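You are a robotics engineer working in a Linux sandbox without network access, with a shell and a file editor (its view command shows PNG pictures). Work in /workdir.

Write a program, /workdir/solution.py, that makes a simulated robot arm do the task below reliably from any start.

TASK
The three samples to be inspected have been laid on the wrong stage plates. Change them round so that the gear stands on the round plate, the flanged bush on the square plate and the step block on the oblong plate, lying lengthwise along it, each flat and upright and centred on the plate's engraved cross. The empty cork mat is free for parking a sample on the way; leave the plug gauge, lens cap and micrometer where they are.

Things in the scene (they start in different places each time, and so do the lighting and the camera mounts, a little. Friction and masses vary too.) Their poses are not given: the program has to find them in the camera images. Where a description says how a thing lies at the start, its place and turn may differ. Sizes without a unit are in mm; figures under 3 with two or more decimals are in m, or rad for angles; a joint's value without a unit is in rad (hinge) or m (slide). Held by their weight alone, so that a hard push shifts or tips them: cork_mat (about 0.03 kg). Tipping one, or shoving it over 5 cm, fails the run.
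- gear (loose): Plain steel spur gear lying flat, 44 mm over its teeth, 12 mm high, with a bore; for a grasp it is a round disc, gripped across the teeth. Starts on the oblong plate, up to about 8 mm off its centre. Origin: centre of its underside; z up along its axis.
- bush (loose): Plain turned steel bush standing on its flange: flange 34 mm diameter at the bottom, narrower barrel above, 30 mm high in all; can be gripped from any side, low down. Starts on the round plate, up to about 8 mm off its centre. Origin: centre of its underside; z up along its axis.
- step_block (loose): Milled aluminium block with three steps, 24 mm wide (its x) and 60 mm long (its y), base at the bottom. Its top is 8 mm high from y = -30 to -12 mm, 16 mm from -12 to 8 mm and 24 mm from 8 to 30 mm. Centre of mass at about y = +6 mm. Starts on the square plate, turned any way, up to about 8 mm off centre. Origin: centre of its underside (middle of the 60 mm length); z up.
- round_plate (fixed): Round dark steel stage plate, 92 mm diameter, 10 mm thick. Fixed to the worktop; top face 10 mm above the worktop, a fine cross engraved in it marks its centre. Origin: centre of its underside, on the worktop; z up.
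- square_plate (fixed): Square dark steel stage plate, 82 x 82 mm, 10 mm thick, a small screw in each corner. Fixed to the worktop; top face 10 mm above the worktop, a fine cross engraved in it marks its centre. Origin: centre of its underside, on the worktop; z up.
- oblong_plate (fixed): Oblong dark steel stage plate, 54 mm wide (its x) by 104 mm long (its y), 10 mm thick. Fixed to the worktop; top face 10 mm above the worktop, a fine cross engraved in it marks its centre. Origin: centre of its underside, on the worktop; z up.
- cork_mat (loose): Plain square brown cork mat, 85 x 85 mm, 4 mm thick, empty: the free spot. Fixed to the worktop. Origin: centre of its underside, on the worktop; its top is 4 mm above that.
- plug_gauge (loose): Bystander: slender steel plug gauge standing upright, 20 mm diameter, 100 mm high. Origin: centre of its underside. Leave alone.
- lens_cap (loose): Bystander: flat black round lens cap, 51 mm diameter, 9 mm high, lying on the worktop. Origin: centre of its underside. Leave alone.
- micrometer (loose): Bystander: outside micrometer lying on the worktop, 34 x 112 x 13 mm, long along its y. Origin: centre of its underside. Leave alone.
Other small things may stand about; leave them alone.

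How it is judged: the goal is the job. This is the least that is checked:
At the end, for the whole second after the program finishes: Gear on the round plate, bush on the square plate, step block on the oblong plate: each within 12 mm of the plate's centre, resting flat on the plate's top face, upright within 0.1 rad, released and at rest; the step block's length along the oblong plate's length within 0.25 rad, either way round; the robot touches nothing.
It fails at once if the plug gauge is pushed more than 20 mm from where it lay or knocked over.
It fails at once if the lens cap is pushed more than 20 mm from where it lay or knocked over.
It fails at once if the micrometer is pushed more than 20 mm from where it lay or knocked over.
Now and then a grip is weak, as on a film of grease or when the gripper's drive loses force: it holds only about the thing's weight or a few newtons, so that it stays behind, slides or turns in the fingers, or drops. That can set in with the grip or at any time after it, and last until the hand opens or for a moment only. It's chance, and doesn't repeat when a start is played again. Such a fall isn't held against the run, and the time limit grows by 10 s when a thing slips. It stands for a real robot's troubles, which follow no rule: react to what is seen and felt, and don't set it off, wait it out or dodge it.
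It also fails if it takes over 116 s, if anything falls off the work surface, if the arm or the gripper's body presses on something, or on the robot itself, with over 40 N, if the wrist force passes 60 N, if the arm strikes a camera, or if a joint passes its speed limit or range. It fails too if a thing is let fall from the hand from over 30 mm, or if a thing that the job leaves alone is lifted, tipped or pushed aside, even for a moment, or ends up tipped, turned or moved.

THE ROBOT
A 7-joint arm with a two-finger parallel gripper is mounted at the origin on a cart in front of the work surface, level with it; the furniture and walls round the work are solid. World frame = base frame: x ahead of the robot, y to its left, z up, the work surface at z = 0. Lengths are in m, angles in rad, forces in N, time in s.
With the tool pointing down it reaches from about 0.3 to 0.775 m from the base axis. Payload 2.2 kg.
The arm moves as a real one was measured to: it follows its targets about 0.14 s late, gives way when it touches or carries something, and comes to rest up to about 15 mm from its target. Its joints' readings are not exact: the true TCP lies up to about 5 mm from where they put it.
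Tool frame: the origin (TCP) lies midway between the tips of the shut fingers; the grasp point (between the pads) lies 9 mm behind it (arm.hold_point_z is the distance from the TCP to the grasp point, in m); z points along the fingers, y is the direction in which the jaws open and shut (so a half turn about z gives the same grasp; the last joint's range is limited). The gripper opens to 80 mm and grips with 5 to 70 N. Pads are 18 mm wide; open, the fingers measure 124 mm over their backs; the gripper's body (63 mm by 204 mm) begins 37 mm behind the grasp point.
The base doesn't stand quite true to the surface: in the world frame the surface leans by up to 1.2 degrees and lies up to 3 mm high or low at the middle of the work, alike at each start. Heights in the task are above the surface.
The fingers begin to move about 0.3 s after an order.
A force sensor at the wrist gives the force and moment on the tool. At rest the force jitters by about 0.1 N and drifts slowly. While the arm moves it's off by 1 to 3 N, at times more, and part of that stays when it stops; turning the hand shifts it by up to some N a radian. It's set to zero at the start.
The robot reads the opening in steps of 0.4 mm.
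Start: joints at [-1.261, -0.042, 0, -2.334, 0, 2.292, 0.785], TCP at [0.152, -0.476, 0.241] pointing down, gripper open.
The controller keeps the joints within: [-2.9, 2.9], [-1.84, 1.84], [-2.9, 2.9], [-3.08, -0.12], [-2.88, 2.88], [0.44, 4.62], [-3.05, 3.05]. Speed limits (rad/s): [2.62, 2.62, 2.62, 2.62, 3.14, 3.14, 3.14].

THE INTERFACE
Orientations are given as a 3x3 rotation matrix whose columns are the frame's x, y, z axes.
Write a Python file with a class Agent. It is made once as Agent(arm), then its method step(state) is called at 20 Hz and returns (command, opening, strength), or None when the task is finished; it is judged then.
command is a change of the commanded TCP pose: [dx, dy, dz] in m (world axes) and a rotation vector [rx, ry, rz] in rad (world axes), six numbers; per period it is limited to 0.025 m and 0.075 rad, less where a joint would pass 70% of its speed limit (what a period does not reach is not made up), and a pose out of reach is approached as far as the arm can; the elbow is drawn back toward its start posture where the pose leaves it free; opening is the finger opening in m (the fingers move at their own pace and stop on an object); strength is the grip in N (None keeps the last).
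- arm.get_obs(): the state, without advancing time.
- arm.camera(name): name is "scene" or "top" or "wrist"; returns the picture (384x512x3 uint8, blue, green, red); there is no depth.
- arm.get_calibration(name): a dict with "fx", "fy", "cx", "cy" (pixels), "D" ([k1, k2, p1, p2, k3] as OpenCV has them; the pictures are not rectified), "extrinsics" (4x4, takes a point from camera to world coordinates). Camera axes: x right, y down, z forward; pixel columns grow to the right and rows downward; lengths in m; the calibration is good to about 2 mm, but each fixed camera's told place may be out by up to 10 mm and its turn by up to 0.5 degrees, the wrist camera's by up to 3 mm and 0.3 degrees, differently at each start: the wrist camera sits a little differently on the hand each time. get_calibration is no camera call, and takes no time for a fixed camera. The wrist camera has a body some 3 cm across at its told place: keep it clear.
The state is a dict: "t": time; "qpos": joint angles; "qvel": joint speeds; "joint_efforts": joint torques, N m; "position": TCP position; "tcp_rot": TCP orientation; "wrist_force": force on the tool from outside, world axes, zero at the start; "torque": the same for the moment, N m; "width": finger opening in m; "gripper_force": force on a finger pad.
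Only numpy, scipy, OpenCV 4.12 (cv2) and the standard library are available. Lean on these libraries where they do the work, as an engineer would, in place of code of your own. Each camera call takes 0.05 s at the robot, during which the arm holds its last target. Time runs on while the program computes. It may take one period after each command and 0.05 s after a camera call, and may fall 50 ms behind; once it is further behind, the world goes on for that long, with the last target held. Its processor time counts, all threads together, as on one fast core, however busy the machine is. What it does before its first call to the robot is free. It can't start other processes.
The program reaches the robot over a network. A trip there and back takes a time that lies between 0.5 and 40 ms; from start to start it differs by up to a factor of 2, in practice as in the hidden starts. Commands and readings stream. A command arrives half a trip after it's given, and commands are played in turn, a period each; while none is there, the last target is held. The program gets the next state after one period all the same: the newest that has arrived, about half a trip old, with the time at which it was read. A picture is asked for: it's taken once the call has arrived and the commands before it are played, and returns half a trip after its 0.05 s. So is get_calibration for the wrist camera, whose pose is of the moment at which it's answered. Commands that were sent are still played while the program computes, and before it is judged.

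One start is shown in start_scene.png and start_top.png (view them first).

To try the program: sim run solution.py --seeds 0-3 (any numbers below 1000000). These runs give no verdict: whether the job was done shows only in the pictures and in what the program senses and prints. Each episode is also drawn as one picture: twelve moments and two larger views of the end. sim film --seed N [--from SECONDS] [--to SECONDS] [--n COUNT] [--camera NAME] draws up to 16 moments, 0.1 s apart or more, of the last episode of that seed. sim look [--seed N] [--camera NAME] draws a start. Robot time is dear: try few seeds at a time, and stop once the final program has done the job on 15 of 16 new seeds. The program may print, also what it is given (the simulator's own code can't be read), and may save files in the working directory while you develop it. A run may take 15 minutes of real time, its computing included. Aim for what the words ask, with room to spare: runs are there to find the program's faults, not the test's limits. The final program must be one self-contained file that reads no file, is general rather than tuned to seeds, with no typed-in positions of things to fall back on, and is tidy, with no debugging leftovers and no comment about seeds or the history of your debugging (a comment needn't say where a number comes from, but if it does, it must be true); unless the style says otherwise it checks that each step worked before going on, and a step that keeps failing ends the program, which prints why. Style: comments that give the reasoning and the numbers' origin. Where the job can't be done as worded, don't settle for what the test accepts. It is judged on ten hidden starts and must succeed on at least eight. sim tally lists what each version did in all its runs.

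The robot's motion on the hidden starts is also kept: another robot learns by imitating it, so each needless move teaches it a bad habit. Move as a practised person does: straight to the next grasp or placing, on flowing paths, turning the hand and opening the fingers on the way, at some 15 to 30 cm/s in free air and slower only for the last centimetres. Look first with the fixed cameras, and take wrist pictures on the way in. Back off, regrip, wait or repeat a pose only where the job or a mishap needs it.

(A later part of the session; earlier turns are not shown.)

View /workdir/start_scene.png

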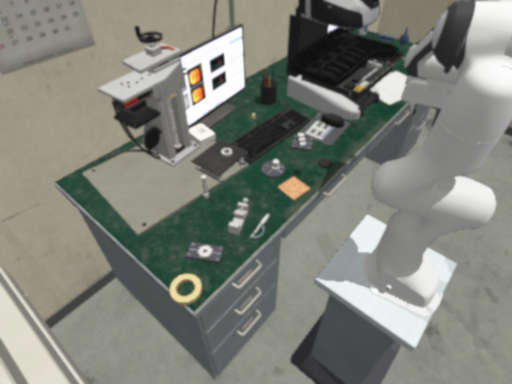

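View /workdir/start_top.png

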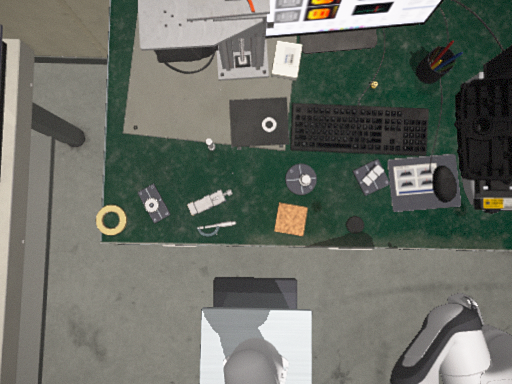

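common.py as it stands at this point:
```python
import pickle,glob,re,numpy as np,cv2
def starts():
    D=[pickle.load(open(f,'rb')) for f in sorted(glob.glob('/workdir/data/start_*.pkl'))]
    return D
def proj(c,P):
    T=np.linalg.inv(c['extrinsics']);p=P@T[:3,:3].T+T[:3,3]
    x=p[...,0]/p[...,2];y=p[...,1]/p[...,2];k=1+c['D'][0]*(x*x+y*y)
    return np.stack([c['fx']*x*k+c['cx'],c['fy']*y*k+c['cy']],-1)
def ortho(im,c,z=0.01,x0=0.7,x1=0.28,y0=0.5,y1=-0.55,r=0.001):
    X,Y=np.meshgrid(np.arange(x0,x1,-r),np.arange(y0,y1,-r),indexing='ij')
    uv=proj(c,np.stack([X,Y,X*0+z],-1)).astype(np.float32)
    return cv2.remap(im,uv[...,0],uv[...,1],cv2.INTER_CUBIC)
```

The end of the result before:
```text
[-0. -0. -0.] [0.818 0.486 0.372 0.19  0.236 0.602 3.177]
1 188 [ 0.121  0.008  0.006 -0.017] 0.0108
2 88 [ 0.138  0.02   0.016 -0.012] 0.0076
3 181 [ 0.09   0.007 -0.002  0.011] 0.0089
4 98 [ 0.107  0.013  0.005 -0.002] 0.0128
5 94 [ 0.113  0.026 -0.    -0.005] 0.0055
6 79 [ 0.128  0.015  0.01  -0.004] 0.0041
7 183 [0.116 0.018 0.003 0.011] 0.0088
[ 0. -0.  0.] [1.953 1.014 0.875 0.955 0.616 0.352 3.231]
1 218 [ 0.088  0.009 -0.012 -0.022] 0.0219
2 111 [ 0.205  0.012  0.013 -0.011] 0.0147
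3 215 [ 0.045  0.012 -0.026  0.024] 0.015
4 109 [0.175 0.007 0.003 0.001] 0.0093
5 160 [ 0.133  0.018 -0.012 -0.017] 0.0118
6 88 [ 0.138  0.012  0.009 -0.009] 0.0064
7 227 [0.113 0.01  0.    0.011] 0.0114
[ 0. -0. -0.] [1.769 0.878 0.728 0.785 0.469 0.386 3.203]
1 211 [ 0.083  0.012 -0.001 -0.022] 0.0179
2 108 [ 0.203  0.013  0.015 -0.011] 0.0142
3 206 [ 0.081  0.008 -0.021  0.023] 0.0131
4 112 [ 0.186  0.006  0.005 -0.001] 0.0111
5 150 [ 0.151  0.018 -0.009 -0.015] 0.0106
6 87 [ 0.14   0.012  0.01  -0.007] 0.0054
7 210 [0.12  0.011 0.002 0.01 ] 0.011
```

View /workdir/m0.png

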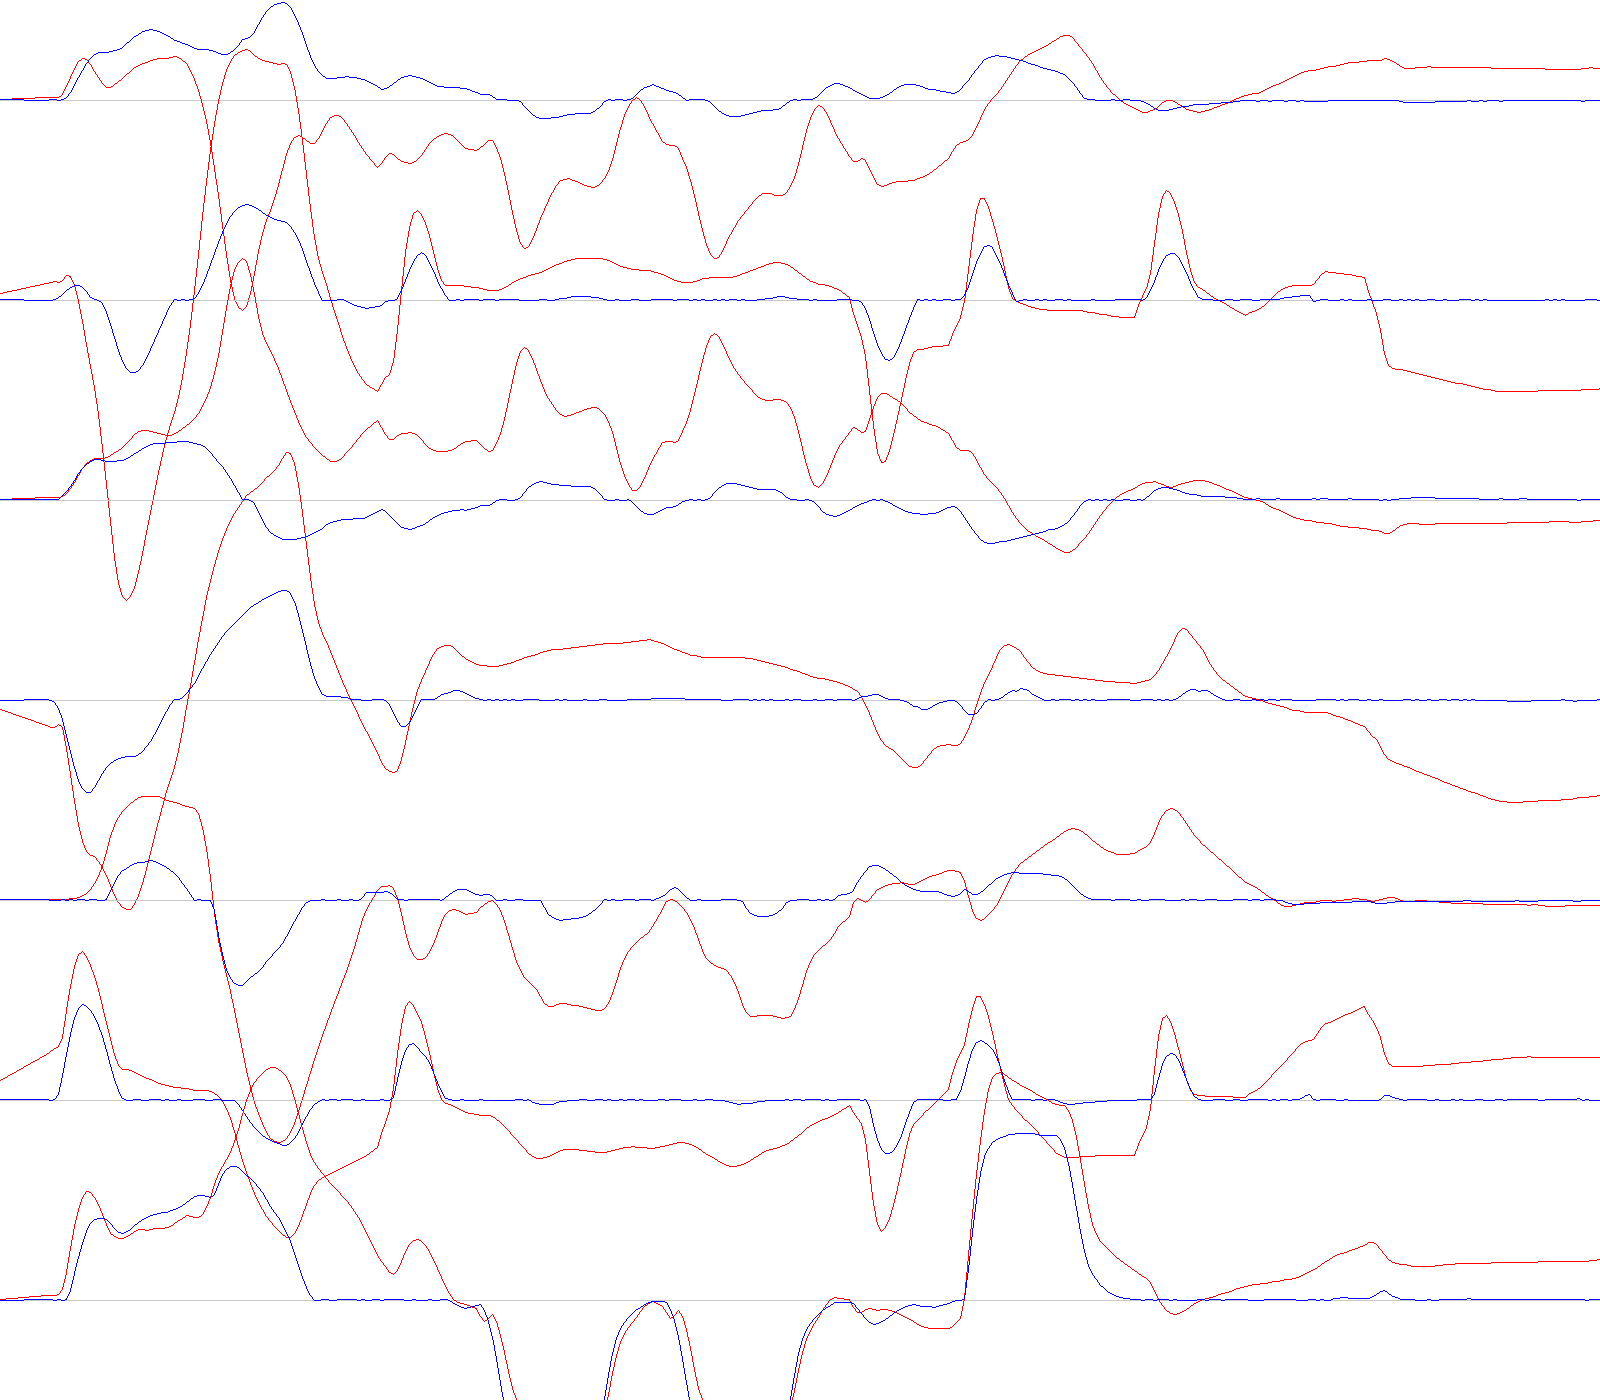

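```bash
cd /workdir; cat > solution.py <<'E'
"""Change three samples round on their stage plates.

The plates form a cycle, so one sample has to be parked and four moves are the
least that will do. The gear is the one parked: it is flat and cannot topple.

The fixed cameras give the layout to a centimetre or two. Wrist pictures taken
on the way in give each plate and sample to about a millimetre, in the frame of
the arm's own readings, so the error of those readings drops out. The hand casts
hard shadows in which a sample is no brighter than a lit plate, so things are
found by fitting their edges rather than by thresholds.

Units are m, rad, N and s. A thing's pose is (x, y, z, yaw). Sizes come from the
task description unless marked as measured.
"""
from itertools import product

import cv2
import numpy as np
from scipy.optimize import linear_sum_assignment
from scipy.spatial import ConvexHull
from scipy.spatial.transform import Rotation

cv2.setNumThreads(1)  # processor time counts for all threads together

DT = 0.05
MOVES = (("gear", "mat"), ("block", "oblong"), ("bush", "square"), ("gear", "round"))
STARTS_ON = {"gear": "oblong", "block": "square", "bush": "round"}
ATTEMPTS = 5

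# Stands (plates and mat): length, width, thickness. Their yaw is along the length.
STANDS = {"round": (0.092, 0.092, 0.010), "square": (0.082, 0.082, 0.010),
          "oblong": (0.104, 0.054, 0.010), "mat": (0.085, 0.085, 0.004)}
# The worktop's lean, the same at each start, as z = a x + b y + c: measured with
# the wrist camera. Every stand that is seen corrects it further.
LEAN = (0.0, 0.016, 0.004)
GAUGE_HEIGHT, GAUGE_RADIUS = 0.100, 0.010
CLUTTER_HEIGHT = 0.042  # assumed for all unnamed things; the vise is about this high

GRIP_FORCE = 30.0   # the samples weigh 1 to 2 N; well inside the gripper's 5 to 70 N
JAW_SLACK = 0.022   # opening beyond the sample: 11 mm a side, twice the arm's sway
TOUCH_FORCE = 3.5   # above the sensor's wander of 1 to 3 N while the arm moves
CRUISE, TURN_RATE = 0.27, 1.25  # the turn stays under the command limit of 1.5 rad/s
HOVER = 0.075       # fingertips above a stand when the wrist camera looks at it
# A placing worse than this is done again: under half of the 12 mm and 0.25 rad allowed.
PLACE_TOLERANCE, YAW_TOLERANCE = 0.005, 0.10
# Edge-fit scores below these mean "not there".
STAND_SCORE, SAMPLE_SCORE = 0.25, 0.14


class Failure(Exception):
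    """The job cannot go on."""


class Mishap(Exception):
    """This attempt at a move went wrong, and another may follow."""


# ---------------------------------------------------------------- geometry

def rot_z(angle):
    c, s = np.cos(angle), np.sin(angle)
    return np.array([[c, -s, 0], [s, c, 0], [0, 0, 1]])


def rot_xy(angle):
    return rot_z(angle)[:2, :2]


def wrap(angle, period=2 * np.pi):
    return (angle + period / 2) % period - period / 2


def norm(vectors):
    return np.linalg.norm(vectors, axis=-1)


def lattice(*axes):
    return np.stack(np.meshgrid(*axes, indexing="ij"), -1).reshape(-1, len(axes)).astype(float)


def box(x0, x1, width, height):
    return lattice((x0, x1), (-width / 2, width / 2), (0, height))


def cylinder(radius, z0, z1, sides=40):
    angles = np.arange(sides) * 2 * np.pi / sides
    return np.array([(radius * np.cos(a), radius * np.sin(a), z) for a in angles for z in (z0, z1)])


def outside(stand, xy, yaw):
    """How far points, given from a stand's centre, lie outside its outline."""
    half = np.array(STANDS[stand][:2]) / 2
    if stand == "round":
        return norm(xy) - half[0]
    return (np.abs(xy @ rot_xy(yaw)) - half).max(-1)


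def tool_matrix(state):
    matrix = np.eye(4)
    matrix[:3, :3], matrix[:3, 3] = state["tcp_rot"], state["position"]
    return matrix


class Shape:
    """A solid made of convex parts, kept as points every 3 mm along its edges."""

    def __init__(self, parts, turns, roughness=0.0):
        self.turns = turns          # whether its yaw shows
        self.roughness = roughness  # how far the true outline strays from the model
        self.height = np.ptp(np.vstack(parts)[:, 2])
        self.planes, rows = [], []
        for part in parts:
            hull = ConvexHull(part)
            self.planes.append(np.unique(hull.equations.round(8), axis=0))
            for i, k in product(range(len(hull.simplices)), range(3)):
                j = hull.neighbors[i, k]
                n1, n2 = hull.equations[[i, j], :3]
                if j < i or n1 @ n2 > 0.9999:  # seen already, or a diagonal of a flat face
                    continue
                a, b = part[np.delete(hull.simplices[i], k)]
                count = max(1, round(norm(b - a) / 0.003))
                rows += [(a + (b - a) * (m + 0.5) / count, (b - a) / norm(b - a), n1, n2)
                         for m in range(count)]
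        self.points, self.tangents, self.n1, self.n2 = np.moveaxis(np.array(rows), 1, 0)
        self.seam = sum((self.points @ p[:, :3].T + p[:, 3]).max(1) < 1e-5 for p in self.planes) > 1

    def edges(self, view, pose, creases):
        """Visible edge points (own frame), and picture normals toward their brighter side.

        On the silhouette that side is the solid; on a crease it is the face
        that looks more nearly up, since the lights are overhead.
        """
        turn = rot_z(pose[3])
        sight = (view.eye - pose[:3]) @ turn - self.points
        see1, see2 = (self.n1 * sight).sum(1) > 0, (self.n2 * sight).sum(1) > 0
        rise = self.n1[:, 2] - self.n2[:, 2]
        first = np.where(see1 & see2, rise > 0, see1)[:, None]
        lit, other = np.where(first, self.n1, self.n2), np.where(first, self.n2, self.n1)
        keep = (see1 != see2) | (creases & see1 & see2 & (np.abs(rise) > 0.5))
        keep &= ~self.seam | (lit[:, 2] > 0.5)
        points, tangents, sight, lit, other = (
            a[keep] for a in (self.points, self.tangents, sight, lit, other))
        free = np.ones(len(points), bool)
        for planes in self.planes if len(self.planes) > 1 else ():
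            # A point is hidden if its line of sight runs through a part.
            gap, rate = points @ planes[:, :3].T + planes[:, 3], sight @ planes[:, :3].T + 1e-12
            enter = np.where(rate < 0, -gap / rate, 0).max(1).clip(0)
            leave = np.where(rate > 0, -gap / rate, 1).min(1)
            free &= (leave - enter) * norm(sight) < 0.001
        inward = lit * (lit * other).sum(1, keepdims=True) - other
        here, along, into = (view.project((points + 1e-4 * d)[free] @ turn.T + pose[:3])
                             for d in (0, tangents, inward))
        normals = (along - here)[:, ::-1] * (1, -1)
        normals *= (np.sign((normals * (into - here)).sum(1)) / (norm(normals) + 1e-12))[:, None]
        return points[free], normals


# A stand's origin is the centre of its top face, a sample's that of its underside.
STAND_SHAPES = {name: Shape([cylinder(a / 2, -h, 0, 96) if name == "round" else box(-a / 2, a / 2, b, -h)],
                            turns=name != "round") for name, (a, b, h) in STANDS.items()}
# Measured in wrist pictures: the gear's teeth run from 18 to 22 mm radius, and
# the bush has a 24 mm barrel on a flange about 6 mm thick.
SAMPLE_SHAPES = {
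    "gear": Shape([cylinder(0.020, 0, 0.012)], turns=False, roughness=0.002),
    "bush": Shape([cylinder(0.017, 0, 0.006), cylinder(0.012, 0.006, 0.030)], turns=False),
    "block": Shape([box(-0.030, -0.012, 0.024, 0.008), box(-0.012, 0.008, 0.024, 0.016),
                    box(0.008, 0.030, 0.024, 0.024)], turns=True)}
FOOTPRINTS = {"gear": (0.044, 0.044), "bush": (0.034, 0.034), "block": (0.060, 0.024)}


class Grip:
    """A way to hold a sample."""

    def __init__(self, width, tips, shift=0.0, yaw=0.0, cost=0.0):
        self.width = width  # across the jaws
        self.tips = tips    # height of the fingertips above the sample's underside
        self.shift = shift  # grasp point along the sample's length
        self.yaw = yaw      # of the hand, from the sample's length
        self.cost = cost    # reluctance to use it, in the planner's units (about seconds)
        self.opening = min(0.080, width + JAW_SLACK)


# The bush is held by its barrel just above the flange. The block is held across
# its width at its centre of mass, so that even a weak grip has no moment to
# bear, and by its ends only where the hand would otherwise meet something.
GRIPS = {"gear": [Grip(0.044, 0.0025)],
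         "bush": [Grip(0.024, 0.009)],
         "block": [Grip(0.024, 0.003, shift=0.006), Grip(0.060, 0.002, yaw=np.pi / 2, cost=8.0)]}


# ------------------------------------------------------------------ vision

CELL = 0.002


class Grid:
    """A horizontal raster of points, onto which pictures are rectified."""

    def __init__(self, low, high):
        self.xy = np.dstack(np.meshgrid(*(np.arange(a, b + CELL / 2, CELL) for a, b in zip(low, high)),
                                        indexing="ij"))

    @classmethod
    def around(cls, centre, reach):
        return cls(np.subtract(centre, reach), np.add(centre, reach))

    def peaks(self, score, count, gap):
        """The best few (place, score) pairs that lie at least `gap` apart."""
        score, found = score.astype(np.float32), []
        for _ in range(count):
            _, best, _, (column, row) = cv2.minMaxLoc(score)
            found.append((self.xy[row, column], best))
            cv2.circle(score, (column, row), round(gap / CELL), -1e9, -1)
        return found


# The strip of worktop that the tool can reach pointing down.
WORK = Grid((0.28, -0.56), (0.74, 0.56))


class View:
    """A picture with the camera that took it."""

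    def __init__(self, image, calibration, pose=None):
        self.image, self.calibration = image, calibration
        self.pose = np.array(calibration["extrinsics"] if pose is None else pose, float)
        self.eye = self.pose[:3, 3]

    def project(self, points):
        """World points to pixels. Of the distortion terms only k1 is non-zero here."""
        c = self.calibration
        p = (points - self.eye) @ self.pose[:3, :3]
        xy = p[..., :2] / np.maximum(p[..., 2:], 1e-3)
        r2 = np.minimum(xy[..., :1] ** 2 + xy[..., 1:] ** 2, 3.0)
        return xy * (1 + c["D"][0] * r2) * (c["fx"], c["fy"]) + (c["cx"], c["cy"])

    def plan(self, grid, z):
        """The picture as seen straight from above, true to scale at height z."""
        pixels = self.project(np.dstack([grid.xy, np.full(grid.xy.shape[:2], z)]))
        return cv2.remap(self.image, pixels.astype(np.float32), None, cv2.INTER_LINEAR)


def not_green(image):
    """0 on the worktop, 1 off it. A ratio of colours, so shadows do not show."""
    b, g, r = cv2.split(image.astype(np.float32))
    # Measured: the ratio is near 0 on grey things and mostly over 0.2 on the worktop.
    return np.clip((0.17 - (g - (r + b) / 2) / (g + 10)) / 0.10, 0, 1)


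def corkness(image):
    b, g, r = cv2.split(image.astype(np.float32))
    return np.clip(((r - b) / (r + 10) - 0.2) / 0.15, 0, 1) * (r > g)


def steelness(image):
    return not_green(image) * (1 - corkness(image))


def whiteness(image):
    b, g, r = cv2.split(image)
    return cv2.min(b, cv2.min(g, r)).astype(np.float32)


def brightness(image):
    """On a log scale an edge makes the same step in light and in shadow."""
    return cv2.log(whiteness(image) + 10)


def redness(image):
    """Shows the mat's true edge, which its glow hides from the colour ratios."""
    return cv2.log(image[..., 2].astype(np.float32) + 10)


def contrast(feature, pixels, normals, reach):
    """Mean step of a feature across edge points, capped so that no few points decide."""
    inner, outer = (cv2.remap(feature, (pixels + side * reach * normals).astype(np.float32), None,
                              cv2.INTER_LINEAR, borderMode=cv2.BORDER_REPLICATE) for side in (1, -1))
    return ((inner - outer) / (np.abs(inner - outer) + 0.5)).mean(-1)


def fit(view, feature, shape, guess, span, yaws, stand=False):
    """Score and pose of a shape within `span` of a guess: a grid search, then hill climbing.

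    A stand's height is fitted too, from its apparent size; a sample's is the guess's.
    """
    pixel = norm(view.eye - guess[:3]) / view.calibration["fx"]

    def smoothed(size):
        reach = max(1.0, size / pixel)
        return cv2.GaussianBlur(feature, (0, 0), 0.6 * reach), reach

    step = max(0.002, span / 8)
    image, reach = smoothed(step)
    side = np.arange(-span, span + step / 2, step)
    shifts = lattice(side, side, [0], [0])
    found = []
    for yaw in yaws:
        pose = np.r_[guess[:3], yaw]
        points, normals = shape.edges(view, pose, not stand)
        pixels = view.project(points[::2] @ rot_z(yaw).T + (pose + shifts)[:, None, :3])
        scores = contrast(image, pixels, normals[::2], reach)
        found.append((scores.max(), pose + shifts[scores.argmax()]))
    pose = max(found, key=lambda f: f[0])[1]

    unit = (0, -1, 1)
    moves = lattice(unit, unit, unit if stand else [0], unit if shape.turns else [0])
    for size in (step / 2, 0.0006, 0.0002):
        image, reach = smoothed(max(1.5 * size, shape.roughness))
        points, normals = shape.edges(view, pose, not stand)
        # Height is varied along the line of sight, where it changes only the apparent size.
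        sight = (view.eye - pose[:3]) / (view.eye[2] - pose[2])
        steps = size * moves @ np.array([[1, 0, 0, 0], [0, 1, 0, 0], [*(3 * sight), 0], [0, 0, 0, 25]])
        for _ in range(4):
            trials = pose + steps
            turns = Rotation.from_euler("z", -trials[:, 3:]).as_matrix()
            scores = contrast(image, view.project(points @ turns + trials[:, None, :3]), normals, reach)
            pose = trials[scores.argmax()]
            if scores.argmax() == 0:
                break
    return float(scores.max()), pose


def spot_contrast(plan, radius, inner, outer):
    """Mean within `radius` of each cell, less the mean of a ring round it."""
    r = norm(Grid.around((0, 0), outer).xy)
    disc, ring = r <= radius, (r >= inner) & (r <= outer)
    kernel = (disc / disc.sum() - ring / ring.sum()).astype(np.float32)
    return cv2.filter2D(plan, -1, kernel, borderType=cv2.BORDER_REPLICATE)


def stencils(stand):
    """Templates, 6 degrees apart, that reward a stand's face and penalise a band outside it."""
    xy = Grid.around((0, 0), 0.068).xy
    period = {"round": 0.01, "oblong": np.pi}.get(stand, np.pi / 2)
    made = []
    for yaw in np.arange(0, period, np.radians(6)):
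        d = outside(stand, xy, yaw)
        face, rim, halo = d < 0, (d < 0) & (d > -0.008), (d > 0) & (d < 0.008)
        made.append((yaw, (0.3 * face / face.sum() + 0.7 * rim / rim.sum()
                           - halo / halo.sum()).astype(np.float32)))
    return made


STENCILS = {stand: stencils(stand) for stand in STANDS}


def match_outline(stand, mask, grid):
    """Best (score, xy, yaw) of a stand's outline in a rectified mask."""
    found = []
    for yaw, stencil in STENCILS[stand]:
        _, score, _, (column, row) = cv2.minMaxLoc(cv2.matchTemplate(mask, stencil, cv2.TM_CCORR))
        found.append((score, grid.xy[row + len(stencil) // 2, column + len(stencil) // 2], yaw))
    return max(found, key=lambda f: f[0])


def find_stands(top):
    """Rough poses of the plates and the mat in the top picture."""
    plan, found = top.plan(WORK, 0.01), {}
    for names, colour, count in ((["mat"], corkness, 1), (["round", "square", "oblong"], steelness, 6)):
        matches = []
        for xy, _ in WORK.peaks(spot_contrast(colour(plan), 0.030, 0.056, 0.068), count, 0.06):
            grid = Grid.around(xy, 0.088)
            mask = colour(top.plan(grid, 0.01))
            matches.append([match_outline(name, mask, grid) for name in names])
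        scores = [[m[0] for m in row] for row in matches]
        for i, j in zip(*linear_sum_assignment(scores, maximize=True)):
            score, xy, yaw = matches[i][j]
            if score < 0.5:  # measured: the right outline scores 0.65 to 0.95
                raise Failure(f"no {names[j]} stand in the top picture")
            found[names[j]] = np.r_[xy, LEAN @ np.r_[xy, 1] + STANDS[names[j]][2], yaw]
    return found


def find_gauge(top, scene, allowed):
    """Where the plug gauge may be: a lone bright disc at its height in both fixed cameras."""
    def lone(view, radius):
        plan = cv2.GaussianBlur(whiteness(view.plan(WORK, GAUGE_HEIGHT)), (0, 0), 1.5)
        ring = np.abs(norm(Grid.around((0, 0), radius + CELL).xy) - radius) < 0.0015
        return (plan - cv2.dilate(plan, ring.astype(np.uint8))).clip(0)

    # The two cameras may disagree by some 25 mm.
    slack = cv2.getStructuringElement(cv2.MORPH_ELLIPSE, (25, 25))
    peaks = WORK.peaks(np.sqrt(lone(top, 0.016) * cv2.dilate(lone(scene, 0.018), slack)) * allowed, 3, 0.03)
    return np.array([xy for xy, score in peaks if score >= 0.75 * peaks[0][1]])


# Two lines on which a black pad meets its grey finger, in the tool frame with y
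# counted from the pad's face. Measured: their mean place in 24 wrist pictures,
# moved 1.5 mm in x so that a plate keeps its place when the hand turns over it.
PAD_LINES = 1e-3 * np.array([[(12.1, 6.6, -8.4), (12.1, 6.6, -22.0)],
                             [(12.1, 5.5, -22.1), (-4.5, 5.5, -22.1)]])


def find_mount_shift(view, opening):
    """How far the wrist camera sits from its told place, from where it sees the pads."""
    points, normals = [], []
    for side, line in product((-1, 1), PAD_LINES):
        a, b = (line + (0, opening / 2, 0)) * (1, side, 1)
        du, dv = view.project(b) - view.project(a)
        points += list(a + np.linspace(0.12, 0.88, 14)[:, None] * (b - a))
        normals += [side * np.array([dv, -du]) / np.hypot(du, dv)] * 14
    feature, shift = brightness(view.image), np.zeros(3)
    for step, count, reach in ((0.001, 4, 3.0), (0.0004, 3, 1.5), (0.0001, 3, 1.0)):
        trials = shift + lattice(*[np.arange(-count, count + 1) * step] * 3)
        scores = contrast(cv2.GaussianBlur(feature, (0, 0), 0.6 * reach),
                          view.project(np.array(points) - trials[:, None]), np.array(normals), reach)
        shift = trials[scores.argmax()]
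    # Measured: a true match scores over 0.5. Without one the told place is the best guess.
    return shift if scores.max() > 0.3 else np.zeros(3)


# --------------------------------------------------------------- the bench

def hand_boxes(opening, held=None, grip=None):
    """The hand as boxes: centre x, half x, half y, underside above the fingertips."""
    boxes = [(0, 0.010, opening / 2 + 0.014, 0.0),    # fingertips
             (0, 0.014, opening / 2 + 0.022, 0.015),  # fingers' backs
             (0, 0.032, 0.102, 0.046),                # body
             (0.045, 0.043, 0.022, 0.074)]            # wrist camera and its bracket
    if held:
        half = np.abs(rot_xy(grip.yaw) @ FOOTPRINTS[held]) / 2
        boxes.append((0, half[0] + grip.shift, half[1], -grip.tips))
    return np.array(boxes)


class Bench:
    """What is known of where things are."""

    def __init__(self, top, scene):
        self.surveyed = find_stands(top)
        self.seen = {}    # stands as the wrist camera last saw them
        self.poses = {}   # samples that have been seen from close by, or handled
        self.offsets = {}
        feature = brightness(top.image)
        for sample, stand in STARTS_ON.items():
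            shape, under = SAMPLE_SHAPES[sample], self.surveyed[stand]
            # Which end of the block is high does not show from this far.
            yaws = np.arange(0, np.pi, 0.15) if shape.turns else [0]
            _, pose = fit(top, feature, shape, under, 0.012, yaws)
            self.offsets[sample] = np.r_[pose[:3] - under[:3], pose[3]]

        plan = top.plan(WORK, 0.02)
        off_stands = np.all([outside(name, WORK.xy - pose[:2], pose[3]) > 0.006
                             for name, pose in self.surveyed.items()], 0)
        self.gauge = find_gauge(top, scene, off_stands)
        clutter = cv2.morphologyEx(((not_green(plan) > 0.8) & off_stands).astype(np.uint8),
                                   cv2.MORPH_OPEN, np.ones((3, 3), np.uint8))
        self.clutter = WORK.xy[::3, ::3][clutter[::3, ::3] > 0]
        # Bright things that lay there from the start cannot be a dropped sample.
        self.shiny = WORK.xy[(whiteness(plan) > 135) & off_stands]

    def correction(self, xy):
        """From the top camera's frame to the arm's, going by the nearest stands seen in both."""
        total, weights = np.zeros(xy.shape[:-1] + (3,)), 1e-6
        for name, pose in self.seen.items():
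            weight = 1 / (norm(xy - pose[:2])[..., None] ** 2 + 1e-3)
            total, weights = total + weight * (pose - self.surveyed[name])[:3], weights + weight
        return total / weights

    def corrected(self, xy):
        return xy + self.correction(xy)[..., :2]

    def table(self, xy):
        return LEAN @ np.r_[xy, 1] + self.correction(xy)[2]

    def stand(self, name):
        pose = self.surveyed[name]
        return self.seen.get(name, pose + np.r_[self.correction(pose[:2]), 0])

    def sample(self, name):
        return self.poses.get(name, self.stand(STARTS_ON[name]) * (1, 1, 1, 0) + self.offsets[name])

    def stand_under(self, xy):
        for name in STANDS:
            pose = self.stand(name)
            if outside(name, xy - pose[:2], pose[3]) < 0:
                return name
        return None

    def ground(self, xy):
        name = self.stand_under(xy)
        return self.stand(name)[2] if name else self.table(xy)

    def obstacles(self, moved):
        """Rows of x, y, radius, height above the worktop, and how much a near miss weighs."""
        def rows(xy, *rest):
            return np.c_[xy, np.tile(rest, (len(xy), 1))]

        found = [rows(self.corrected(self.gauge), GAUGE_RADIUS, GAUGE_HEIGHT, 30.0),
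                 rows(self.corrected(self.clutter), 0.003, CLUTTER_HEIGHT, 3.0)]
        for name in set(STARTS_ON) - {moved}:
            found.append(rows([self.sample(name)[:2]], FOOTPRINTS[name][0] / 2,
                              0.010 + SAMPLE_SHAPES[name].height, 10.0))
        return np.vstack(found)


def crowding(obstacles, boxes, places, height):
    """Cost of near misses for the hand at each of some (x, y, yaw), at a height over the worktop.

    It grows from nothing at 25 mm, beyond the sum of sway and survey errors, to
    the obstacle's full weight on touching. Things more than 12 mm below are clear.
    """
    places = np.atleast_2d(places)
    low, high = places[:, :2].min(0) - 0.15, places[:, :2].max(0) + 0.15
    obstacles = obstacles[((obstacles[:, :2] > low) & (obstacles[:, :2] < high)).all(1)]
    cost = np.zeros(len(places))
    cos, sin = np.cos(places[:, 2:]), np.sin(places[:, 2:])
    for centre, half_x, half_y, underside in boxes:
        near = obstacles[obstacles[:, 3] + 0.012 > height + underside]
        if len(near):
            dx, dy = near[:, 0] - places[:, :1], near[:, 1] - places[:, 1:2]
            x, y = np.abs(cos * dx + sin * dy - centre) - half_x, np.abs(cos * dy - sin * dx) - half_y
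            gap = np.hypot(x.clip(0), y.clip(0)) + np.maximum(x, y).clip(None, 0) - near[:, 2]
            cost = np.maximum(cost, (near[:, 4] * (1 - gap / 0.025).clip(0) ** 2).max(1))
    return cost


def hand_yaws(xy, base=None):
    """Yaws the last joint can give at a place: all, or those a half turn apart from `base`."""
    yaws = np.arange(-4.5, 4.5, 0.15) if base is None else wrap(base) + np.pi * np.arange(-2, 3)
    # The last joint stands at 0.785 less this turn; keep it 0.35 inside its +-3.05.
    turn = yaws - np.arctan2(xy[1], xy[0])
    return yaws[np.abs(0.785 - turn) < 2.7]


# ------------------------------------------------------------------ motion

def eased(t, duration):
    """Share of a move done at time t: steady speed between cosine ramps of 0.4 s."""
    ramp = min(0.4, duration / 2)

    def run_up(s):
        s = max(s, 0.0)
        return s / 2 - ramp / (2 * np.pi) * np.sin(np.pi * s / ramp) if s < ramp else s - ramp / 2

    return (run_up(t) - run_up(t - duration + ramp)) / (duration - ramp)


class Motion:
    """Makes a smooth reference pose and keeps the arm on it.

    Poses are (x, y, z, yaw, pitch, roll). Level moves and turns are glides that
    add up when they overlap, and the height follows a goal of its own, so
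    lifting, crossing, correcting and lowering flow into one another.
    """

    # Measured: the readings follow a command spread over about these delays.
    LAGS = np.linspace(0.13, 0.29, 9)

    def __init__(self, state):
        self.state = state
        rot = state["tcp_rot"]
        self.ref = np.r_[state["position"], np.arctan2(rot[1, 0], rot[0, 0]), 0, 0]
        self.goal = self.ref.copy()
        self.glides = []
        self.climb, self.climb_limit = 0.0, 0.2
        self.times, self.sent = [-1.0], [self.ref.copy()]
        # Friction in the joints leaves the tool up to 10 mm off. That offset is
        # learnt and taken off the commands, except along axes held by contact.
        self.offset, self.learning = np.zeros(6), np.ones(6)
        self.opening = 0.080

    def now(self):
        angles = Rotation.from_matrix(self.state["tcp_rot"] * (1, -1, -1)).as_euler("ZYX")
        return np.r_[self.state["position"], self.ref[3:] + wrap(angles - self.ref[3:])]

    def expected(self):
        """Where a frictionless arm would be by now."""
        return np.mean([self.sent[i - 1] for i in np.searchsorted(self.times, self.state["t"] - self.LAGS)], 0)

    def heading_for(self):
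        """Where the arm will stop if no more commands come."""
        return self.now() + self.sent[-1] - self.expected()

    def glide(self, xy, yaw, duration, bow=(0.0, 0.0)):
        change = np.r_[xy - self.goal[:2], 0, yaw - self.goal[3], 0, 0]
        self.goal += change
        self.glides.append([change, np.r_[bow, 0, 0, 0, 0], 0.0, duration])

    def time_left(self):
        return max((duration - t for _, _, t, duration in self.glides), default=0.0)

    def rise_to(self, z, speed=0.2):
        self.goal[2], self.climb_limit = z, speed

    def hold_height(self, back_off=0.0):
        self.rise_to(self.ref[2] + back_off)
        self.climb = 0.0

    def brake(self):
        """Give up the glides under way and come to a smooth stop."""
        speed = self._advance_glides() / DT
        self.glides, self.goal = [], np.r_[self.ref[:2], self.goal[2], self.ref[3:]]
        # The second half of a 0.6 s glide starts at this speed and covers 0.15 s of it.
        self.glides.append([0.3 * speed, np.zeros(6), 0.3, 0.6])
        self.goal += 0.15 * speed

    def _advance_glides(self):
        step = np.zeros(6)
        for glide in self.glides:
            change, bow, t, duration = glide
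            a, b = eased(t, duration), eased(t + DT, duration)
            step += change * (b - a) + 4 * bow * (b * (1 - b) - a * (1 - a))
            glide[2] += DT
        self.glides = [glide for glide in self.glides if glide[2] < glide[3]]
        return step

    def tick(self):
        """The command for the next period."""
        self.ref += self._advance_glides()
        # The height speeds up at 0.8 m/s^2 and plans to slow at 0.35 m/s^2, so as not to overshoot.
        gap = self.goal[2] - self.ref[2]
        wanted = np.sign(gap) * min(self.climb_limit, np.sqrt(0.7 * abs(gap)), abs(gap) / DT)
        self.climb += np.clip(wanted - self.climb, -0.8 * DT, 0.8 * DT)
        self.ref[2] += self.climb * DT

        self.offset += 0.22 * self.learning * (self.now() - self.expected() - self.offset)
        # An offset far beyond what friction explains means the arm is blocked: do not push on.
        limit = np.array([0.025] * 3 + [0.1] * 3)
        self.offset = self.offset.clip(-limit, limit)
        last, target = self.sent[-1], self.ref - self.offset
        turn = Rotation.from_euler("ZYX", target[3:]) * Rotation.from_euler("ZYX", last[3:]).inv()
        self.times.append(self.state["t"])
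        self.sent.append(target)
        return np.r_[target[:3] - last[:3], turn.as_rotvec()], self.opening, GRIP_FORCE


# ----------------------------------------------------------------- the job

class Agent:
    """Runs the job as a generator that yields one command a period."""

    def __init__(self, arm):
        self.arm = arm
        self.motion = self.bench = self.job = None
        self.wrist = self.mount = None
        self.held_width = None  # set while a sample is carried
        self.trail = []         # where the carried sample was in the last periods
        self.lost = set()       # samples whose place is only a guess

    def step(self, state):
        if self.job is None:
            self.motion, self.job = Motion(state), self.run()
        self.motion.state = state
        return next(self.job, None)

    def say(self, text):
        print(f"{self.motion.state['t']:5.1f} s  {text}")

    def run(self):
        try:
            self.survey()
            for sample, stand in MOVES:
                yield from self.move(sample, stand)
            outcome = "done: all three samples checked on their plates"
        except Failure as failure:
            outcome = f"giving up: {failure}"
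        yield from self.wait(0.5)  # lets the last lift run out
        self.say(outcome)

    def move(self, sample, stand):
        for _ in range(ATTEMPTS):
            try:
                if sample in self.lost:
                    yield from self.search(sample)
                grip, hold = yield from self.pick(sample, stand)
                yield from self.place(sample, stand, grip, hold)
                return
            except Mishap as mishap:
                self.say(f"{sample}: {mishap}")
        raise Failure(f"the {sample} did not get onto the {stand} stand in {ATTEMPTS} attempts")

    # Looking

    def fixed_view(self, name):
        return View(self.arm.camera(name), self.arm.get_calibration(name))

    def survey(self):
        top, scene = self.fixed_view("top"), self.fixed_view("scene")
        state, self.wrist = self.motion.state, self.arm.get_calibration("wrist")
        self.mount = np.linalg.inv(tool_matrix(state)) @ self.wrist["extrinsics"]
        view = View(self.arm.camera("wrist"), self.wrist, self.mount)
        self.mount[:3, 3] += find_mount_shift(view, state["width"])
        self.bench = Bench(top, scene)

    def wrist_view(self):
        """A picture taken on the move, with the camera's pose at the exposure."""
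        before = self.arm.get_obs()
        image = self.arm.camera("wrist")
        after = self.motion.state = self.arm.get_obs()
        # Measured: the exposure lies 0.05 s before the reading that follows the call.
        share = np.clip(1 - 0.05 / max(after["t"] - before["t"], 1e-3), 0, 1)
        tool = (1 - share) * tool_matrix(before) + share * tool_matrix(after)
        tool[:3, :3] = Rotation.from_matrix(tool[:3, :3]).as_matrix()
        return View(image, self.wrist, tool @ self.mount)

    def see_stand(self, view, name):
        """Update a stand's pose from a wrist picture; False if it does not show."""
        bench = self.bench
        guess, known = bench.stand(name), name in bench.seen
        feature = (redness if name == "mat" else not_green)(view.image)
        # The fixed camera's errors add up to some 25 mm; a stand seen before can be a few mm off.
        score, pose = fit(view, feature, STAND_SHAPES[name], guess, 0.006 if known else 0.028,
                          [guess[3]], stand=True)
        if score < STAND_SCORE or abs(pose[2] - guess[2]) > (0.004 if known else 0.010):
            return False
        bench.seen[name] = pose
        return True

    def see_sample(self, view, name, guess, span, either_way=False):
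        """A sample's pose near a guess, or None."""
        shape, yaws = SAMPLE_SHAPES[name], [guess[3]]
        if shape.turns:
            yaws = lattice([guess[3]], [0, np.pi] if either_way else [0], [-0.14, 0, 0.14]).sum(1)
        score, pose = fit(view, brightness(view.image), shape, guess, span, yaws)
        return pose if score > SAMPLE_SCORE else None

    def strays(self, view, name, grid):
        """Places, best first, of bright spots that nothing else accounts for."""
        bench = self.bench
        plan = view.plan(grid, 0.015)
        spots = spot_contrast(brightness(plan), 0.009, 0.032, 0.040)
        shiny = bench.corrected(bench.shiny)
        others = np.array([bench.sample(other)[:2] for other in STARTS_ON if other != name])
        return [xy for xy, score in grid.peaks(spots * (1 - corkness(plan)), 40, 0.024)
                if score > 0.25 and (norm(shiny - xy) < 0.010).sum() < 20 and norm(others - xy).min() > 0.028]

    def search(self, name):
        """Find a lost sample: from above where it was lost, failing that with the top camera."""
        motion, bench, shape = self.motion, self.bench, SAMPLE_SHAPES[name]
        motion.opening = 0.080
        spot = bench.sample(name)[:2]
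        for last_chance in (False, True):
            yield from self.travel(name, spot, self.nearest_yaw(spot), [0.13], hand_boxes(0.080))
            yield from self.wait(0.3)
            view = self.wrist_view()
            feature = brightness(view.image)
            view.image = view.image.copy()
            view.image[272:] = 0  # the bright fingers fill the picture below this row
            yaws = np.arange(0, 2 * np.pi, 0.2) if shape.turns else [0]
            fits = [fit(view, feature, shape, np.r_[xy, bench.ground(xy), 0], 0.016, yaws)
                    for xy in self.strays(view, name, Grid.around(spot, 0.14))[:4]]
            score, pose = max(fits, key=lambda f: f[0], default=(0, None))
            if score > SAMPLE_SCORE:
                bench.poses[name] = np.r_[pose[:2], bench.ground(pose[:2]), pose[3]]
                self.lost.discard(name)
                return
            if not last_chance:
                home = motion.sent[0]  # the start pose is clear of the top camera's view
                yield from self.travel(name, home[:2], home[3], [home[2]], hand_boxes(0.080))
                yield from self.wait(0.5)
                strays = self.strays(self.fixed_view("top"), name, WORK)
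                if not strays:
                    break
                spot = bench.corrected(strays[0])
        raise Failure(f"the {name} is not to be found standing upright")

    # Planning

    def nearest_yaw(self, xy):
        yaws = hand_yaws(xy)
        return np.clip(self.motion.goal[3], yaws[0], yaws[-1])

    def poses_for(self, name, grip, pose, obstacles):
        """Hand places (x, y, yaw) that hold a sample at a pose, and the crowding of each."""
        turns = SAMPLE_SHAPES[name].turns
        yaws = hand_yaws(pose, pose[3] + grip.yaw if turns else None)
        places = np.c_[np.tile(pose[:2], (len(yaws), 1)), yaws]
        boxes = hand_boxes(grip.opening)
        boxes[:, 1] += grip.shift  # the grasp point may lie either side of the middle
        height = pose[2] - self.bench.table(pose[:2]) + grip.tips
        return places, crowding(obstacles, boxes, places, height)

    def choose_grasp(self, name, stand):
        """The grip and hand yaw with most room and least turning, here and at the stand."""
        obstacles, options = self.bench.obstacles(name), []
        for grip in GRIPS[name]:
            picks, pick_cost = self.poses_for(name, grip, self.bench.sample(name), obstacles)
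            puts, put_cost = self.poses_for(name, grip, self.bench.stand(stand), obstacles)
            onward = (put_cost + 0.5 * np.abs(puts[:, 2] - picks[:, 2:])).min(1)
            cost = grip.cost + pick_cost + 0.55 * np.abs(picks[:, 2] - self.motion.goal[3]) + onward
            options.append((cost.min(), grip, picks[cost.argmin(), 2]))
        return min(options, key=lambda option: option[0])[1:]

    def choose_route(self, name, xy, yaw, heights, boxes):
        """The lowest, straightest way across that leaves room: its height and its sideways bow."""
        start = self.motion.goal[[0, 1, 3]]
        change = np.r_[xy, yaw] - start
        sideways = np.array([-change[1], change[0]]) / max(norm(change[:2]), 0.15)
        share = np.linspace(0, 1, 25)[:, None]
        obstacles, best = self.bench.obstacles(name), (np.inf,)
        for height, bow in product(heights, (0, 0.04, -0.04)):
            cost = 12 * height + 12 * abs(bow)
            if cost < best[0]:
                path = start + share * change + 4 * share * (1 - share) * np.r_[bow * sideways, 0]
                cost += crowding(obstacles, boxes, path, height).max()
                if cost < best[0]:
                    best = (cost, height, bow * sideways)
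        return best[1:]

    # Moving

    def tick(self):
        """One period, watching the grip if a sample is carried."""
        yield self.motion.tick()
        if self.held_width is not None:
            self.trail = self.trail[-3:] + [self.motion.now()]
            if self.motion.state["width"] < self.held_width - 0.008:
                self.held_width = None
                self.motion.brake()
                raise Mishap("it slipped out of the fingers")

    def wait(self, seconds):
        for _ in range(round(seconds / DT)):
            yield from self.tick()

    def travel(self, name, xy, yaw, heights, boxes, early=0.0):
        """Lift and cross to a place in one sweep, returning `early` seconds before it ends."""
        motion = self.motion
        height, bow = self.choose_route(name, xy, yaw, heights, boxes)
        z = height + max(self.bench.table(xy), self.bench.table(motion.goal[:2]))
        distance = norm(xy - motion.goal[:2]) + norm(bow)
        duration = 0.4 + max(distance / CRUISE, abs(yaw - motion.goal[3]) / TURN_RATE, 0.2)
        motion.learning[:] = 1
        # A climb comes first; a drop in height is spread over the way.
        drop = motion.ref[2] - z
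        motion.rise_to(z, 0.2 if drop < 0.01 else drop / (duration - 0.3))
        while motion.ref[2] < z - 0.018:
            yield from self.tick()
        motion.glide(xy, yaw, duration, bow)
        while motion.time_left() > early:
            yield from self.tick()

    def lower(self, z, ledge, tolerance):
        """Go down to height z, ever slower; True if something was touched first.

        The hand stays `ledge` above z until it is within `tolerance` of its
        place. The stop is timed on the readings, as the joints stick and slip.
        """
        motion, forces = self.motion, []
        for period in range(round(6 / DT)):
            now, left = motion.now(), motion.heading_for()[2] - z
            forces.append(motion.state["wrist_force"][2])
            # Against the force a moment ago, since the sensor's zero moves with the arm.
            pressed = forces[-1] - np.median(forces[-10:])
            if pressed > (TOUCH_FORCE if now[2] - z < 0.020 else 3 * TOUCH_FORCE):
                motion.learning[:] = 0
                motion.hold_height(back_off=0.002)
                return True
            if left < 0.0006:
                motion.learning[2] = 0
                motion.hold_height()
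                return False
            aligned = norm((now - motion.goal)[:2]) < tolerance and abs(now[3] - motion.goal[3]) < 0.06
            # After 2 s more waiting would not help; the checks that follow judge the result.
            if aligned or left < ledge - 0.004 or period * DT > 2:
                speed = np.clip(3.0 * left, 0.025, 0.16)
            else:
                speed = np.clip(4.0 * (left - ledge), 0.0, min(3.0 * left, 0.16))
            motion.rise_to(z - 0.05, speed)
            yield from self.tick()
        motion.hold_height()
        raise Failure("the arm does not come down")

    def let_go(self, opening):
        motion = self.motion
        self.held_width, motion.opening = None, opening
        gripped = motion.state["width"]
        for _ in range(round(1.5 / DT)):
            yield from self.tick()
            if motion.state["width"] > min(gripped + 0.005, opening - 0.002):
                return
        raise Failure("the fingers do not open")

    def pick(self, name, stand):
        """Grasp a sample; returns the grip and the sample's pose in the hand."""
        motion, bench, shape = self.motion, self.bench, SAMPLE_SHAPES[name]
        grip, yaw = self.choose_grasp(name, stand)
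        motion.opening = grip.opening
        guess = bench.sample(name)
        yield from self.travel(name, guess[:2], yaw, [0.010 + HOVER, 0.125], hand_boxes(grip.opening), early=0.1)

        motion.rise_to(guess[2] + HOVER - 0.02, 0.08)
        yield from self.wait(0.15)
        view, under = self.wrist_view(), bench.stand_under(guess[:2])
        if under and not self.see_stand(view, under) and under not in bench.seen:
            raise Mishap(f"the {under} stand does not show in the wrist picture")
        guess = bench.sample(name)
        guess[2] = bench.ground(guess[:2])
        pose = self.see_sample(view, name, guess, 0.012, either_way=True)
        if pose is None:
            self.lost.add(name)
            raise Mishap("it is not where it was expected")
        bench.poses[name] = pose
        if shape.turns:
            yaw += wrap(pose[3] + grip.yaw - yaw, np.pi)
        motion.glide(pose[:2] + rot_xy(pose[3]) @ (grip.shift, 0), yaw, 0.4)

        ledge = shape.height - grip.tips + 0.005
        touched = yield from self.lower(pose[2] + grip.tips, ledge, (grip.opening - grip.width) / 2 - 0.005)
        if touched and motion.now()[2] > pose[2] + grip.tips + 0.006:
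            self.lost.add(name)
            raise Mishap("the fingers met something on the way down")

        motion.opening, settled = 0.0, 0
        for _ in range(round(1.5 / DT)):
            width = motion.state["width"]
            yield from self.tick()
            if width < grip.opening - 0.004:
                motion.learning[:] = 0
                settled = settled + 1 if abs(motion.state["width"] - width) < 0.0005 else 0
            if settled == 2:
                break
        width, force = motion.state["width"], motion.state["gripper_force"]
        if not -0.004 < width - grip.width < 0.011 or force < 0.4 * GRIP_FORCE:
            yield from self.let_go(grip.opening)
            raise Mishap(f"bad grasp: {1e3 * width:.0f} mm wide, {force:.0f} N")
        self.held_width, self.trail = width, [motion.now()]

        # Closing has centred the sample between the jaws and squared it to them.
        now = motion.now()
        along = ((pose - now[:4])[:2] @ rot_xy(now[3]))[0]
        return grip, np.array([along, 0, pose[2] - now[2], np.pi / 2 * round((pose[3] - now[3]) / (np.pi / 2))])

    def place(self, name, stand, grip, hold):
        """Carry the held sample to a stand, set it down by touch and check it."""
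        motion, bench, shape = self.motion, self.bench, SAMPLE_SHAPES[name]
        places, cost = self.poses_for(name, grip, bench.stand(stand), bench.obstacles(name))
        yaw = places[(cost + 0.5 * np.abs(places[:, 2] - motion.goal[3])).argmin(), 2]

        def hand_place():
            target = bench.stand(stand)
            turned = yaw + wrap(target[3] - hold[3] - yaw, np.pi) if shape.turns else yaw
            return target[:2] - rot_xy(turned) @ hold[:2], turned

        try:
            heights = grip.tips + np.array([0.042, 0.058, 0.075, 0.115])
            yield from self.travel(name, *hand_place(), heights, hand_boxes(grip.width, name, grip), early=0.1)
            motion.rise_to(min(motion.goal[2], bench.stand(stand)[2] - hold[2] + 0.025), 0.08)
            yield from self.wait(0.15)
            # The held sample hides part of the stand; if too much, its earlier pose serves.
            self.see_stand(self.wrist_view(), stand)
            motion.glide(*hand_place(), 0.4)
            contact = bench.stand(stand)[2] - hold[2]
            # Aiming 4 mm too low meets the stand at the slowest speed; 8 mm more if need be.
            touched = yield from self.lower(contact - 0.004, 0.010, 0.0025)
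            if not touched:
                yield from self.lower(contact - 0.012, 0.0, 1.0)
        except Mishap:
            lost_at = self.trail[0]
            bench.poses[name] = np.r_[lost_at[:2], bench.ground(lost_at[:2]), lost_at[3] + hold[3]]
            self.lost.add(name)
            raise
        yield from self.let_go(grip.opening)

        target, now = bench.stand(stand), motion.now()
        guess = np.r_[now[:2] + rot_xy(now[3]) @ hold[:2], target[2], now[3] + hold[3]]
        bench.poses[name] = guess
        motion.learning[:] = 1
        motion.rise_to(target[2] + HOVER)
        while motion.ref[2] < target[2] + HOVER - 0.018:
            yield from self.tick()
        pose = self.see_sample(self.wrist_view(), name, guess, 0.012)
        if pose is None:
            self.lost.add(name)
            raise Mishap("it is not standing where it was set down")
        bench.poses[name] = pose
        miss, skew = norm((pose - target)[:2]), abs(wrap(pose[3] - target[3], np.pi)) * shape.turns
        report = f"{1e3 * miss:.1f} mm from the centre of the {stand} stand" + shape.turns * f", {skew:.3f} rad askew"
        if stand != "mat" and (miss > PLACE_TOLERANCE or skew > YAW_TOLERANCE):
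            raise Mishap(report)
        self.say(f"{name} set down {report}")
E
cat > dbg_tail.py <<'E'

import pickle,time
_fit=fit; FITS=[]; PICS=[]; LOG=[]; SAID=[]
def fit(view,feature,shape,guess,span,yaws,stand=False):
    r=_fit(view,feature,shape,guess,span,yaws,stand)
    nm=[k for d in (STAND_SHAPES,SAMPLE_SHAPES) for k,v in d.items() if v is shape] or ['other']
    FITS.append((len(PICS)-1,nm[0],guess.copy(),r))
    if PICS: print(f'        fit {nm[0]} {r[0]:.2f} d={np.round((r[1]-guess)*1e3,1)} at {np.round(r[1]*1e3)}')
    return r
_A=Agent
class Agent(_A):
    def wrist_view(s):
        v=super().wrist_view(); PICS.append((s.motion.state['t'],v.image,v.calibration,v.pose)); return v
    def choose_route(s,*a):
        r=super().choose_route(*a); s.say(f'   route {np.round(a[1],3)} yaw {a[2]:.2f} h {r[0]:.3f} bow {np.round(r[1],2)}'); return r
    def lower(s,z,*a):
        r=yield from super().lower(z,*a); m=s.motion
        s.say(f'   lowered touch={r} dz={1e3*(m.now()[2]-z):.1f} err={np.round((m.now()-m.goal)[[0,1,3,4,5]]*1e3,1)}'); return r
    def pick(s,*a):
        r=yield from super().pick(*a); s.say(f'   hold {np.round(r[1]*1e3,1)} w={s.held_width*1e3:.1f}'); return r
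    def step(s,st):
        r=super().step(st); LOG.append((st,s.motion.ref.copy(),s.motion.offset.copy(),s.motion.opening))
        if r is None:
            f=f'/workdir/data/run_{time.time_ns()%10**13}.pkl'; print(f)
            b=s.bench; pickle.dump((LOG,PICS,FITS,b.surveyed,b.seen,b.gauge),open(f,'wb'))
        return r
E
cat > t9.py <<'E'
from common import starts
from solution import *
import time
np.set_printoptions(precision=3,suppress=True,linewidth=200)
class Arm: pass
for d in starts():
    t=time.process_time(); a=Agent(None); a.motion=Motion(d['st']); a.bench=b=Bench(View(*d['top']),View(*d['scene'])); t=time.process_time()-t
    out=[]; t2=time.process_time()
    for n,st in MOVES[:3]:
        g,y=a.choose_grasp(n,st); o=b.obstacles(n)
        out.append((n,g.width,round(y,2),a.poses_for(n,g,b.sample(n),o)[1].min().round(1).item(),a.poses_for(n,g,b.stand(st),o)[1].min().round(1).item()))
    print(round(t,2),round((time.process_time()-t2)/3,3),b.gauge.ravel(),len(b.clutter),[tuple(map(str,o)) for o in out])
E
python3 t9.py
```

```text
0.26 0.005 [0.63  0.152] 6954 [('gear', '0.044', '-0.45', '0.0', '0.0'), ('block', '0.06', '0.4', '1.9', '56.3'), ('bush', '0.024', '-0.45', '0.0', '64.4')]
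0.26 0.004 [0.586 0.156] 6786 [('gear', '0.044', '-1.2', '0.0', '0.0'), ('block', '0.024', '0.91', '0.0', '61.0'), ('bush', '0.024', '-1.2', '0.0', '65.3')]
0.26 0.005 [0.626 0.142] 6982 [('gear', '0.044', '-1.35', '0.2', '0.0'), ('block', '0.06', '-0.92', '0.0', '47.0'), ('bush', '0.024', '-1.2', '0.0', '70.4')]
0.26 0.005 [0.616 0.154] 6822 [('gear', '0.044', '-0.3', '0.0', '0.1'), ('block', '0.06', '-0.61', '0.0', '50.4'), ('bush', '0.024', '-1.05', '0.1', '61.7')]
0.25 0.004 [0.592 0.198] 6922 [('gear', '0.044', '-1.2', '0.0', '0.9'), ('block', '0.06', '-1.45', '0.4', '52.2'), ('bush', '0.024', '-0.15', '0.0', '70.4')]
0.26 0.004 [0.632 0.17 ] 6847 [('gear', '0.044', '-0.9', '1.2', '0.0'), ('block', '0.06', '-1.46', '0.0', '55.2'), ('bush', '0.024', '-1.2', '0.0', '62.2')]
0.25 0.004 [0.624 0.124] 6952 [('gear', '0.044', '-1.2', '0.0', '0.0'), ('block', '0.06', '0.21', '3.2', '50.4'), ('bush', '0.024', '-1.2', '0.0', '64.1')]
0.26 0.005 [0.63  0.162] 6887 [('gear', '0.044', '-1.05', '0.6', '1.1'), ('block', '0.06', '0.3', '0.0', '52.2'), ('bush', '0.024', '-0.9', '0.0', '65.4')]
0.26 0.005 [0.634 0.154] 6902 [('gear', '0.044', '-1.2', '0.0', '2.3'), ('block', '0.024', '-1.51', '0.2', '63.7'), ('bush', '0.024', '-1.2', '0.2', '69.2')]
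0.26 0.005 [0.624 0.116] 6913 [('gear', '0.044', '-1.5', '0.2', '0.0'), ('block', '0.024', '-2.29', '0.4', '54.0'), ('bush', '0.024', '-1.2', '0.0', '67.0')]
0.26 0.005 [0.602 0.14 ] 6963 [('gear', '0.044', '-1.05', '1.5', '1.2'), ('block', '0.06', '0.19', '0.0', '54.4'), ('bush', '0.024', '-1.35', '0.0', '69.3')]
0.26 0.005 [0.614 0.128] 6864 [('gear', '0.044', '-0.45', '0.0', '0.0'), ('block', '0.06', '-1.4', '0.0', '52.6'), ('bush', '0.024', '-1.2', '0.0', '63.5')]
0.26 0.005 [0.59  0.166] 6860 [('gear', '0.044', '-1.2', '0.0', '0.0'), ('block', '0.06', '0.1', '1.5', '52.1'), ('bush', '0.024', '-1.35', '0.0', '68.8')]
0.26 0.004 [0.628 0.152] 6858 [('gear', '0.044', '-1.2', '0.0', '1.1'), ('block', '0.06', '0.78', '0.0', '51.8'), ('bush', '0.024', '-1.2', '0.0', '61.7')]
0.26 0.004 [0.622 0.126] 6872 [('gear', '0.044', '-1.2', '0.0', '0.0'), ('block', '0.024', '-0.27', '0.0', '60.4'), ('bush', '0.024', '-1.2', '0.0', '65.0')]
0.27 0.004 [0.586 0.14 ] 6854 [('gear', '0.044', '-1.2', '0.0', '0.0'), ('block', '0.024', '-0.64', '0.7', '60.9'), ('bush', '0.024', '-1.2', '0.0', '71.1')]
0.27 0.004 [0.572 0.222] 6602 [('gear', '0.044', '-1.5', '1.1', '0.0'), ('block', '0.024', '-1.73', '0.0', '55.9'), ('bush', '0.024', '-1.2', '0.0', '63.4')]
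0.27 0.004 [0.598 0.166] 6914 [('gear', '0.044', '-1.2', '0.0', '0.6'), ('block', '0.06', '-0.46', '0.0', '53.6'), ('bush', '0.024', '-1.2', '0.0', '62.6')]
0.26 0.004 [0.626 0.176] 6980 [('gear', '0.044', '-1.2', '0.0', '0.0'), ('block', '0.06', '0.75', '0.0', '55.8'), ('bush', '0.024', '-1.2', '0.0', '71.3')]
0.25 0.005 [0.604 0.16 ] 7040 [('gear', '0.044', '-1.2', '0.0', '4.4'), ('block', '0.024', '-1.16', '0.0', '61.0'), ('bush', '0.024', '-1.35', '0.0', '74.2')]
0.26 0.004 [0.616 0.186] 6820 [('gear', '0.044', '-1.2', '0.0', '0.0'), ('block', '0.06', '-1.53', '0.0', '54.5'), ('bush', '0.024', '-1.35', '0.0', '60.4')]
0.26 0.005 [0.592 0.164] 6898 [('gear', '0.044', '-1.5', '0.8', '0.0'), ('block', '0.024', '0.53', '0.0', '54.3'), ('bush', '0.024', '-1.2', '0.0', '61.1')]
0.26 0.005 [0.586 0.172] 6890 [('gear', '0.044', '-1.35', '0.2', '0.0'), ('block', '0.024', '-1.22', '0.0', '52.3'), ('bush', '0.024', '-1.2', '0.0', '64.0')]
0.26 0.004 [0.63  0.166] 7008 [('gear', '0.044', '-0.3', '0.0', '2.8'), ('block', '0.024', '-0.58', '0.0', '61.7'), ('bush', '0.024', '-1.2', '0.0', '61.9')]
```

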